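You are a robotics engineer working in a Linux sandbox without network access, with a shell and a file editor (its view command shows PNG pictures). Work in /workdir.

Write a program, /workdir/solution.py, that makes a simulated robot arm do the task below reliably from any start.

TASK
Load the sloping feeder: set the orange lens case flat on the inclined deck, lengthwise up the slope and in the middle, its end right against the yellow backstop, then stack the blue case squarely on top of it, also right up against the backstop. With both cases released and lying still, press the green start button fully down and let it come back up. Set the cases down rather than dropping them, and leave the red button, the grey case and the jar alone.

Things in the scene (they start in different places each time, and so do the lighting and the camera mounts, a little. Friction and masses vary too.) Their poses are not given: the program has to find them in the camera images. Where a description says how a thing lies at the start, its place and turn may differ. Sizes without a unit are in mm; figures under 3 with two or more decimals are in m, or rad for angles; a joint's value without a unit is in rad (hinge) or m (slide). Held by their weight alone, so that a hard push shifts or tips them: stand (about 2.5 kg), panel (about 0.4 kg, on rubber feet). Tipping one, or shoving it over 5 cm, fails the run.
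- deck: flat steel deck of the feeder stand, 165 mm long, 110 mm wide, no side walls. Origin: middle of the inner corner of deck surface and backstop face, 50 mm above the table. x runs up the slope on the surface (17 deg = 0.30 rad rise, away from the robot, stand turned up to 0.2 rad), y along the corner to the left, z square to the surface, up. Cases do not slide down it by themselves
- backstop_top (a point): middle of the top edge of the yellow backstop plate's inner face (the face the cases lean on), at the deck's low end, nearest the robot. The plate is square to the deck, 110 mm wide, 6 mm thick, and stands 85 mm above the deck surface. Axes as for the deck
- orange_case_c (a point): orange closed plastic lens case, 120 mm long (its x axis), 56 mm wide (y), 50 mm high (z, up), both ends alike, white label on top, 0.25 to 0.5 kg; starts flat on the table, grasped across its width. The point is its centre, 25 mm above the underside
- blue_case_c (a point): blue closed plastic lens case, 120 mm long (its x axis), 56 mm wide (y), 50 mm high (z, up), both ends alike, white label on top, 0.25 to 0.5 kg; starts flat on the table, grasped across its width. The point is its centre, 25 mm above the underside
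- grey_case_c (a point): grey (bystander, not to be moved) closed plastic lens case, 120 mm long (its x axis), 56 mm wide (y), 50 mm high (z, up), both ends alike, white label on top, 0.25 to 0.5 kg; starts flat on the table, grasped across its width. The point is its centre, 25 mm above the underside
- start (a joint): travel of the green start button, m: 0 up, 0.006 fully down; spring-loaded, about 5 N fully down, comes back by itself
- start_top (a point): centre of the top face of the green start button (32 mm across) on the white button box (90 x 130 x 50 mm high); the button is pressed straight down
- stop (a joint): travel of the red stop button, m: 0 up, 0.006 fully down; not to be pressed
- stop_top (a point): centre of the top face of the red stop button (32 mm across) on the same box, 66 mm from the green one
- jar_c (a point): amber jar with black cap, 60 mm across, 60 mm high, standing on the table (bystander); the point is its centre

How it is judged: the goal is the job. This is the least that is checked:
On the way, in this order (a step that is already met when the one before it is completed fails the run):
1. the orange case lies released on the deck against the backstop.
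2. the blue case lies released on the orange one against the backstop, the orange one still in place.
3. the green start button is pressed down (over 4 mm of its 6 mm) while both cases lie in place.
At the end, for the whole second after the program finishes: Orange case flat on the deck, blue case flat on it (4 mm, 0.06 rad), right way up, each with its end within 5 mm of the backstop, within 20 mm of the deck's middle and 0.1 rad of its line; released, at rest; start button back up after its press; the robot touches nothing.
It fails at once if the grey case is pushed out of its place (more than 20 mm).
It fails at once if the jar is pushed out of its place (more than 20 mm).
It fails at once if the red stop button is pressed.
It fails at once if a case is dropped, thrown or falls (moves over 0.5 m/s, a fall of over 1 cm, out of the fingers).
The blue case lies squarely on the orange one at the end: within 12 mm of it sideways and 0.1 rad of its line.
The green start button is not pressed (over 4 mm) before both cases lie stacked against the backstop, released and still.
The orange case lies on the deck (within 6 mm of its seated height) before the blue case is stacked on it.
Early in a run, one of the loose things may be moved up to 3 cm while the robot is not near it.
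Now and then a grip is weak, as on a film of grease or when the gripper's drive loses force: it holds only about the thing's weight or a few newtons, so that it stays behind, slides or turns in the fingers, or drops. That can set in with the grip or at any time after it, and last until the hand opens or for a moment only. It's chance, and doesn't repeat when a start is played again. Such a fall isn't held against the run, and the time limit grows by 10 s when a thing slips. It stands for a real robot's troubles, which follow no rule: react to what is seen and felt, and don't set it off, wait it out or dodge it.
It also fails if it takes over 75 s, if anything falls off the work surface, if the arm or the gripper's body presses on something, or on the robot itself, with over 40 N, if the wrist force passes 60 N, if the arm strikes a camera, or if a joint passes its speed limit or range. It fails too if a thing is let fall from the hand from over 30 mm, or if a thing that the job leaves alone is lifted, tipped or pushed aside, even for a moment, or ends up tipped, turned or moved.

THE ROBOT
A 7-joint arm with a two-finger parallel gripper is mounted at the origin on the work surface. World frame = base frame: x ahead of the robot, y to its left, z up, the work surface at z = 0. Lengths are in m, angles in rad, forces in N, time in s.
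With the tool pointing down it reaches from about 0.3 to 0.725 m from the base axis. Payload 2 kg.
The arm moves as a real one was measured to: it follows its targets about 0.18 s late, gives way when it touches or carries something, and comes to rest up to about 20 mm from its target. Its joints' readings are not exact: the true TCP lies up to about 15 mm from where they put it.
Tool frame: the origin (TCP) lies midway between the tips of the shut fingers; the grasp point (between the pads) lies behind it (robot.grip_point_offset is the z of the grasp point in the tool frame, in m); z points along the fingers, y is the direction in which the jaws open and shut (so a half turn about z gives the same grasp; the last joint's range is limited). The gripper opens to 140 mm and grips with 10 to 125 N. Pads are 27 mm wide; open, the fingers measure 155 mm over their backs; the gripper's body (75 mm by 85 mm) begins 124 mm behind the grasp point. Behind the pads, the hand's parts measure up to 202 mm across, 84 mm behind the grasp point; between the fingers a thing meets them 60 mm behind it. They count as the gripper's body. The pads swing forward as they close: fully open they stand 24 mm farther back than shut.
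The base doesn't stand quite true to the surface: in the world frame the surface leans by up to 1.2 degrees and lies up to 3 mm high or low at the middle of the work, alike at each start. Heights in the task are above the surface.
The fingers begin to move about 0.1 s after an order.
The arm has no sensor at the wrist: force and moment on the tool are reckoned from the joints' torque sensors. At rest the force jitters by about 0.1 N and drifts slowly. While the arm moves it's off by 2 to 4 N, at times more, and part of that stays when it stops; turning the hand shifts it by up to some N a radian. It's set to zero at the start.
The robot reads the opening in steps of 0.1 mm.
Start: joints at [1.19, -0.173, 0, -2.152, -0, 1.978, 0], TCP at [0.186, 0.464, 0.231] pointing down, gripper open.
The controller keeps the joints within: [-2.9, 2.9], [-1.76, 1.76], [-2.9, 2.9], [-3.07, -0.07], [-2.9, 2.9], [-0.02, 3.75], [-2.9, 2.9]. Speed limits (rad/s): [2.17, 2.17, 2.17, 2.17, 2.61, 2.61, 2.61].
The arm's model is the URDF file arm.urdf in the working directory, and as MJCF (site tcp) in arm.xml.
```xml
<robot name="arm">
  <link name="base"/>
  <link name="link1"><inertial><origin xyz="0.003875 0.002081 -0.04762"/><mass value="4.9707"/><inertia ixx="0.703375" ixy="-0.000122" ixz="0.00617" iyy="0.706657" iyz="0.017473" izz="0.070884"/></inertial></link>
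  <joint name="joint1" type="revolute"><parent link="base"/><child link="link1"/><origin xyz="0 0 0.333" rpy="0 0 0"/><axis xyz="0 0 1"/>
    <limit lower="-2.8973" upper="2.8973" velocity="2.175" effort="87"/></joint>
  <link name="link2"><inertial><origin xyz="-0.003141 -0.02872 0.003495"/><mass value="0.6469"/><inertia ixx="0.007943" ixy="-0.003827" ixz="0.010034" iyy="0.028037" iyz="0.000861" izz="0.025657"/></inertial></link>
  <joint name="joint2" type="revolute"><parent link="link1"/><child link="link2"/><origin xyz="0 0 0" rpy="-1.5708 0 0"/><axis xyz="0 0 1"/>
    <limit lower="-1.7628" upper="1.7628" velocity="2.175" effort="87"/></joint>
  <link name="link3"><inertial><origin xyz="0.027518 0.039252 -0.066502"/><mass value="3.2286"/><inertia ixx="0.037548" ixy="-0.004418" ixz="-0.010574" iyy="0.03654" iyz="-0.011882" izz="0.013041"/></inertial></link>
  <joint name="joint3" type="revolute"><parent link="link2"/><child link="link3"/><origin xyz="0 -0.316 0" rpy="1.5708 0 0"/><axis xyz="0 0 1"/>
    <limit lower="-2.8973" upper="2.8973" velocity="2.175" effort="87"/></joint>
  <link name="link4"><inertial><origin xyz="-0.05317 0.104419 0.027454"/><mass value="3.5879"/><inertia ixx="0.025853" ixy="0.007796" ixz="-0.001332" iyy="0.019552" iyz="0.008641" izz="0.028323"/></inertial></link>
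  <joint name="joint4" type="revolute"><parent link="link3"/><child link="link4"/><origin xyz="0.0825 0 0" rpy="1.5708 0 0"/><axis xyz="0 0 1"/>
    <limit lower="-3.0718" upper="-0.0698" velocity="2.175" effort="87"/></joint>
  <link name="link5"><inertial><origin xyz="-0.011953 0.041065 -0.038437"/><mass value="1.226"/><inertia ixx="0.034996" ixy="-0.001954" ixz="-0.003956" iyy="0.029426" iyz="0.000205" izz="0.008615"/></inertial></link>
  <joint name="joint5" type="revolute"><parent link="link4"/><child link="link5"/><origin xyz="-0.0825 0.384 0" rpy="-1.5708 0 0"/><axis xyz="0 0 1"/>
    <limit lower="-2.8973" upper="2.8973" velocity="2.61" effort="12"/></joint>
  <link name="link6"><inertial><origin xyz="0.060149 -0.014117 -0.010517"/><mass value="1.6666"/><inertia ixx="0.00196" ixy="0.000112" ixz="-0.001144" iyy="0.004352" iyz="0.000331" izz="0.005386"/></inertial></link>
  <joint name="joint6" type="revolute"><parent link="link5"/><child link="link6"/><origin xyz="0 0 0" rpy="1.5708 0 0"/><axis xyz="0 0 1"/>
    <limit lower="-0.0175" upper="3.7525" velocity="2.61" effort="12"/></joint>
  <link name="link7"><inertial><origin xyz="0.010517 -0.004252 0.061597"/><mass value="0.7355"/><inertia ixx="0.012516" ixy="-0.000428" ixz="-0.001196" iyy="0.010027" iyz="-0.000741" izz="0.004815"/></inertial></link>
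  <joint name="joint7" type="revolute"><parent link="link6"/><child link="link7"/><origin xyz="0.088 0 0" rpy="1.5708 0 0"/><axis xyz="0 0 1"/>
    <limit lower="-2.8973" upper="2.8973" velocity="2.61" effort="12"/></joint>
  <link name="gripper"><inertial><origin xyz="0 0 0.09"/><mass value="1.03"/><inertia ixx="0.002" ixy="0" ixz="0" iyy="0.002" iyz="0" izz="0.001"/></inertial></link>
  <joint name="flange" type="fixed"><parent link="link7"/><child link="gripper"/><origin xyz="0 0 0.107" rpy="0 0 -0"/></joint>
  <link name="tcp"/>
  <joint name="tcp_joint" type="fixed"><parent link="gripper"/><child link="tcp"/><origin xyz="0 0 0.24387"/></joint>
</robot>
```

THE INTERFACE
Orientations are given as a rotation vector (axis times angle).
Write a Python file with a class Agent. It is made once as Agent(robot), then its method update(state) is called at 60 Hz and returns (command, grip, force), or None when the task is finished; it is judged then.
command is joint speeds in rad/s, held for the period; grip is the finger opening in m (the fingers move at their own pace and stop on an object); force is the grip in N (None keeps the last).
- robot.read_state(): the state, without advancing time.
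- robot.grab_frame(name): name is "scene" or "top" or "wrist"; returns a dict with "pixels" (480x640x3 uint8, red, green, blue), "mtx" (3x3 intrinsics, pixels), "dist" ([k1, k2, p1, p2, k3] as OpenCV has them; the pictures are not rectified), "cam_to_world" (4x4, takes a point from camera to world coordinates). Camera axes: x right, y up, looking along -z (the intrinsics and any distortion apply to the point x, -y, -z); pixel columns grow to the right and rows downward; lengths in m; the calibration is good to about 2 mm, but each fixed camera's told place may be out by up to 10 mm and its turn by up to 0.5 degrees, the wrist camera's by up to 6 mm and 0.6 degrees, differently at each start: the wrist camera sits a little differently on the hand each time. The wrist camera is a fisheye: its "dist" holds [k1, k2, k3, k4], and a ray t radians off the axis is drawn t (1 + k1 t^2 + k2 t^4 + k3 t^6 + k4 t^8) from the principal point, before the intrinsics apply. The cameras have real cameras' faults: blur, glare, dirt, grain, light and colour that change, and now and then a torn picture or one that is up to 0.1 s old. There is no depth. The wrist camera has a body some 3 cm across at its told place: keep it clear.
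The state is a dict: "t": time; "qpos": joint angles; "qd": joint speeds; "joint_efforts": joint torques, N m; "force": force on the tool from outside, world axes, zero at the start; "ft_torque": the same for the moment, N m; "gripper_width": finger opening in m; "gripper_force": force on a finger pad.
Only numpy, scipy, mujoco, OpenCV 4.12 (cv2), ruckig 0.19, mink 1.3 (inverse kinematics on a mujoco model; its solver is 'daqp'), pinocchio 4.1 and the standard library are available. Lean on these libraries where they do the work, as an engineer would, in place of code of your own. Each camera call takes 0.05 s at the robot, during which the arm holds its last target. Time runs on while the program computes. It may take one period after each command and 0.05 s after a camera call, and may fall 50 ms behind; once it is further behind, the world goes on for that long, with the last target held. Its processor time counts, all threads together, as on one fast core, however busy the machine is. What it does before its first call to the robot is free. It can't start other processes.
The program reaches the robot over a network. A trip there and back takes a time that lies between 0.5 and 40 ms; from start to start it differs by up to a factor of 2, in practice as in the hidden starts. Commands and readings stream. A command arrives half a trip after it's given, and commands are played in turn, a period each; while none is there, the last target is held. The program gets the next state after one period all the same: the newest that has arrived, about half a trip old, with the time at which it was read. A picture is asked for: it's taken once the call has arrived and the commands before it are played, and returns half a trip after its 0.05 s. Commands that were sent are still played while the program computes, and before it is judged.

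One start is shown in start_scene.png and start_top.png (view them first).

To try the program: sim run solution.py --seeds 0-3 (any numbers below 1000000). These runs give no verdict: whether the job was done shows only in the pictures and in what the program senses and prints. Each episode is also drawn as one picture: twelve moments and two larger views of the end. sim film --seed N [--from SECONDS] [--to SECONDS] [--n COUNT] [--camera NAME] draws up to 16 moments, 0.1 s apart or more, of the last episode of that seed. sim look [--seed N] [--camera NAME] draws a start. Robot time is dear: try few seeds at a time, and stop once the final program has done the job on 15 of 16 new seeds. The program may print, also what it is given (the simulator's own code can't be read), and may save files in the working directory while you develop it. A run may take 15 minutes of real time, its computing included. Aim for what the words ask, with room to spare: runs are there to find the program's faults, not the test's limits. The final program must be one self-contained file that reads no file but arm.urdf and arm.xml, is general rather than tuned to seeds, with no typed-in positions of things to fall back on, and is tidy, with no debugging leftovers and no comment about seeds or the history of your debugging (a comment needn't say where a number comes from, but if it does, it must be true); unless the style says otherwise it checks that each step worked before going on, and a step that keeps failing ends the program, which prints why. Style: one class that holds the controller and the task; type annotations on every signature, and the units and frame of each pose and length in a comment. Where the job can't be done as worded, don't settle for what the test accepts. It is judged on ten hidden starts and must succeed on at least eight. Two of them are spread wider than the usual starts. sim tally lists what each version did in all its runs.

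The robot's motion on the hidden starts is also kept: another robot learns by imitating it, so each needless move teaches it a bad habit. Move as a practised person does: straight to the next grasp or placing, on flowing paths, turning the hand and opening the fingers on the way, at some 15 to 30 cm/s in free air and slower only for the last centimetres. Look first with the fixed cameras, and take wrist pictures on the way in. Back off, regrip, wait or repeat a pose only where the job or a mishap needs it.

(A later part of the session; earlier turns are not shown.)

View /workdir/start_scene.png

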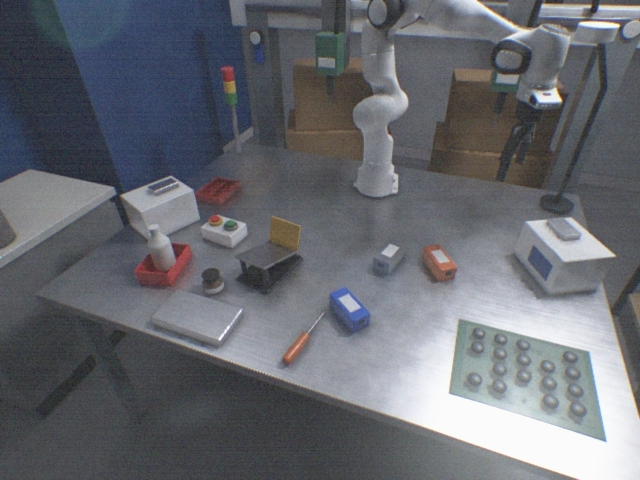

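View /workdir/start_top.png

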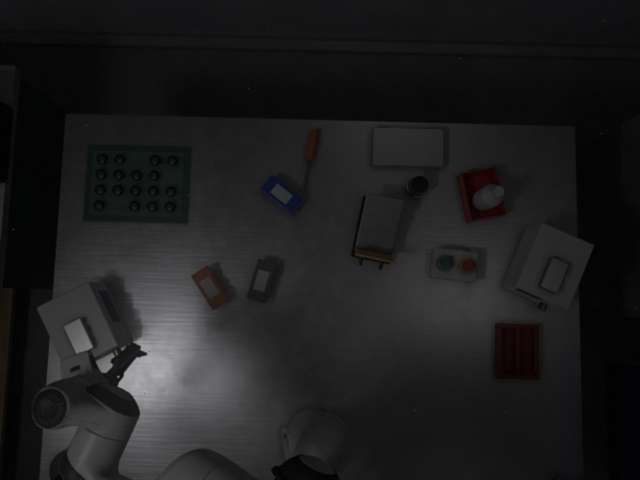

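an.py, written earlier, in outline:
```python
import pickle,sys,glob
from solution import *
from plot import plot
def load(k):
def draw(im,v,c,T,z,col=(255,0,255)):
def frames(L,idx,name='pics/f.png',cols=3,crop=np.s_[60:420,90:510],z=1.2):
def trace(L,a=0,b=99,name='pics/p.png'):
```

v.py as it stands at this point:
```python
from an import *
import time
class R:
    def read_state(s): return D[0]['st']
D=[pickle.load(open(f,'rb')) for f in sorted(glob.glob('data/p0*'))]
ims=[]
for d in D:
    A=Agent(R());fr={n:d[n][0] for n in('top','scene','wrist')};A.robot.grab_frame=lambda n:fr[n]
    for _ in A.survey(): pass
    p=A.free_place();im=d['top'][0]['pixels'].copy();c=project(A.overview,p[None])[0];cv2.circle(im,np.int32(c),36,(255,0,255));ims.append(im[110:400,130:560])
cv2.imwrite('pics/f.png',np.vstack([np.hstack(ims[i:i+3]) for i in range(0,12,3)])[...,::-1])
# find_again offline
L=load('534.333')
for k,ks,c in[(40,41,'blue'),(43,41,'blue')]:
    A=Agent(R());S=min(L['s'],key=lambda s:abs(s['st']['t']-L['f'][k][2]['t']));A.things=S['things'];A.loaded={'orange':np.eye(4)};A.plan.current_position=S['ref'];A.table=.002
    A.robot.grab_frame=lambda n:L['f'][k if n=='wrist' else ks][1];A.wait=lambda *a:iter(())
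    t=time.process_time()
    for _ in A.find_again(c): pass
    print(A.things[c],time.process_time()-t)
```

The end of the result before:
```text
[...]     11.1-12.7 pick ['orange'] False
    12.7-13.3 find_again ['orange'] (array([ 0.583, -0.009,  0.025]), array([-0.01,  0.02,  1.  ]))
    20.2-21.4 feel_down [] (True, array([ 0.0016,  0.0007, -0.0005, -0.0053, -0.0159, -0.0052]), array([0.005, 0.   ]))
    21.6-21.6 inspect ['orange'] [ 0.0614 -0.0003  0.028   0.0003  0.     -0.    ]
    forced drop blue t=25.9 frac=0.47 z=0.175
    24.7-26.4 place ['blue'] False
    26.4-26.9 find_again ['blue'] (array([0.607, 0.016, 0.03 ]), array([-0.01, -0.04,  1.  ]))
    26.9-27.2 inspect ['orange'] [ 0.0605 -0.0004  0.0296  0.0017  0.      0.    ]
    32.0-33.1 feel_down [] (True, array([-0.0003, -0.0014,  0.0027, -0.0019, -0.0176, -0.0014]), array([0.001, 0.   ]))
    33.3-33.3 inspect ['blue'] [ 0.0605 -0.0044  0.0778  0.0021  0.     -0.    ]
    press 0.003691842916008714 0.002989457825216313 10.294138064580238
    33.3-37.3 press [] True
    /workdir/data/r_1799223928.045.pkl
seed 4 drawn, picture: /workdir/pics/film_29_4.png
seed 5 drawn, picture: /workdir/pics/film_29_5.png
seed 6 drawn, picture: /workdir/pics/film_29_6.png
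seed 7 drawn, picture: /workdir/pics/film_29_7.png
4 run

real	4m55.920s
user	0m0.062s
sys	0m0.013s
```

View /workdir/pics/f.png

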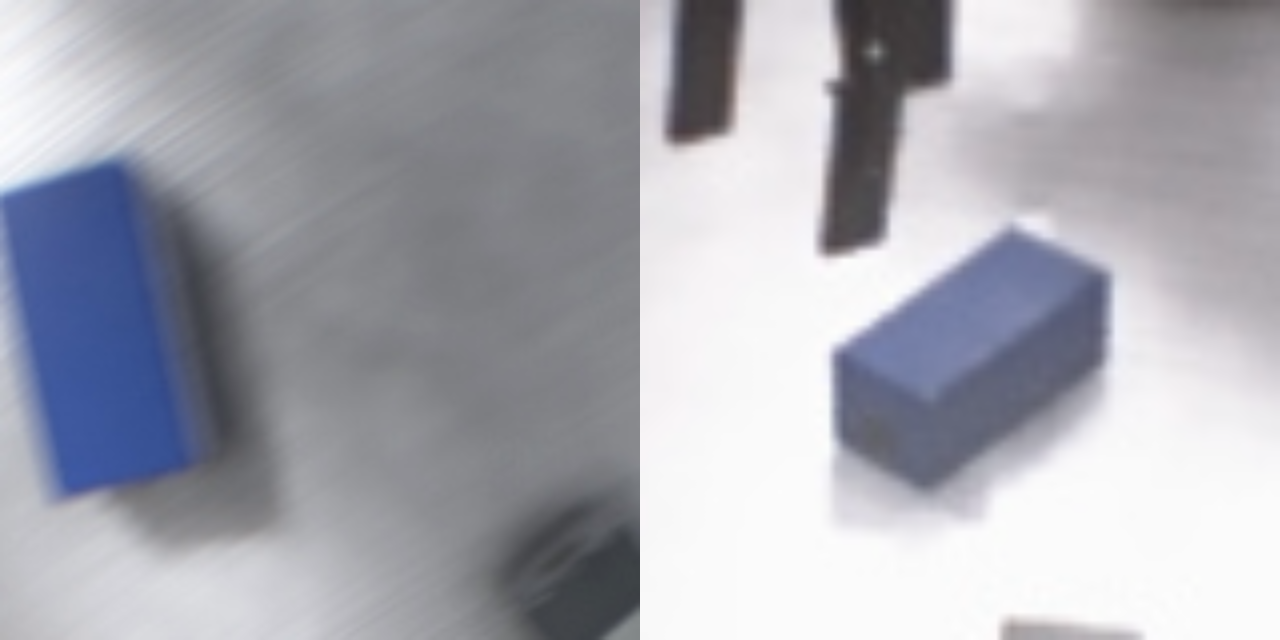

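```bash
cd /workdir; cat > v.py <<'E'
from an import *
def near(L,t): return min(range(len(L['f'])),key=lambda i:abs(L['f'][i][2]['t']-t)+(L['f'][i][0]!='wrist'))
L=load('928.045');frames(L,[near(L,t) for t in(6.4,8.0,8.6,14.2,14.8,15.5)],'pics/f.png')
L=load('056.530');frames(L,[near(L,t) for t in(44.1,44.7,47,50,55,65)],'pics/f2.png');trace(L,40,77)
q=np.array([s['st']['qd'] for s in L['s']]);t=[s['st']['t'] for s in L['s']];print([(round(t[i],1),round(q[i,j],2)) for j,i in enumerate(np.abs(q).argmax(0))])
for k,c,g,qq,T,sp in L['fit']:
    if k==near(L,44.7)+1: print(qq,T[:3,3],T[2,:3],match(make_view(L['f'][k-1][1]),c,[T],.01)[0],match(make_view(L['f'][k][1]),c,[T],.03)[0])
L=load('061.068')
for s in L['s']:
    if 15.2<s['st']['t']<16.2: print(round(s['st']['t'],2),s['st']['gripper_width'],round(s['st']['gripper_force']),s['hand'][2,3].round(3),end=' | ')
E
python v.py
```

View /workdir/pics/f.png

View /workdir/pics/f2.png

View /workdir/pics/p.png

```text
[(49.8, np.float64(-1.68)), (49.8, np.float64(-1.51)), (50.0, np.float64(2.04)), (12.4, np.float64(-1.0)), (50.0, np.float64(2.28)), (49.8, np.float64(-2.21)), (16.7, np.float64(-2.18))]
0.9375 [ 0.6084 -0.134   0.0997] [0.3355 0.1357 0.9322] 0.7723995447158813 0.8079806566238403
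0.984375 [ 0.6088 -0.1342  0.0985] [ 0.3439 -0.1323 -0.9297] 0.7315466403961182 0.7774227857589722
0.96875 [ 0.5974 -0.1362  0.1144] [0.3104 0.9502 0.0267] 0.7686761617660522 0.7996764183044434
0.96875 [ 0.5974 -0.1362  0.1144] [ 0.3104 -0.9502 -0.0267] 0.7686761617660522 0.7207882404327393
0.4189189189189189 [ 0.6248 -0.1485  0.0289] [ 0.012  -0.06    0.9981] 0.7569437623023987 0.5700550079345703
15.21 0.139977 0 0.019 | 15.22 0.139977 0 0.018 | 15.24 0.139977 0 0.017 | 15.26 0.139977 0 0.016 | 15.28 0.139977 0 0.016 | 15.29 0.139977 0 0.015 | 15.31 0.139977 0 0.015 | 15.32 0.139977 0 0.014 | 15.34 0.139977 0 0.014 | 15.36 0.139977 0 0.014 | 15.38 0.139977 0 0.014 | 15.39 0.137711 0 0.014 | 15.41 0.134106 0 0.014 | 15.43 0.13008899999999998 0 0.014 | 15.44 0.125969 0 0.014 | 15.46 0.121849 0 0.014 | 15.47 0.11845 59 0.015 | 15.54 0.11803799999999999 85 0.015 | 15.56 0.11803799999999999 85 0.015 | 15.57 0.11803799999999999 85 0.015 | 15.59 0.11803799999999999 85 0.015 | 15.61 0.11803799999999999 85 0.015 | 15.62 0.11803799999999999 85 0.015 | 15.64 0.11803799999999999 85 0.015 | 15.66 0.11803799999999999 85 0.015 | 15.68 0.11803799999999999 84 0.015 | 15.69 0.11803799999999999 84 0.015 | 15.71 0.11803799999999999 84 0.015 | 15.72 0.118656 60 0.016 | 15.79 0.11947999999999999 22 0.017 | 15.81 0.11947999999999999 21 0.018 | 15.82 0.11947999999999999 21 0.018 | 15.84 0.11947999999999999 20 0.02 | 15.86 0.11947999999999999 20 0.021 | 15.88 0.11947999999999999 19 0.022 | 15.89 0.11947999999999999 18 0.024 | 15.91 0.11947999999999999 18 0.026 | 15.93 0.11947999999999999 17 0.028 | 15.94 0.11947999999999999 16 0.031 | 15.96 0.11947999999999999 15 0.033 | 15.97 0.11947999999999999 13 0.036 | 16.04 0.118965 12 0.049 | 16.06 0.118141 14 0.053 | 16.07 0.11443299999999999 2 0.056 | 16.09 0.10856199999999999 0 0.06 | 16.11 0.10269099999999999 0 0.064 | 16.12 0.09661399999999999 0 0.067 | 16.14 0.090434 0 0.071 | 16.16 0.084151 0 0.074 | 16.18 0.07786799999999999 0 0.077 | 16.19 0.071379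 0 0.081 |
```

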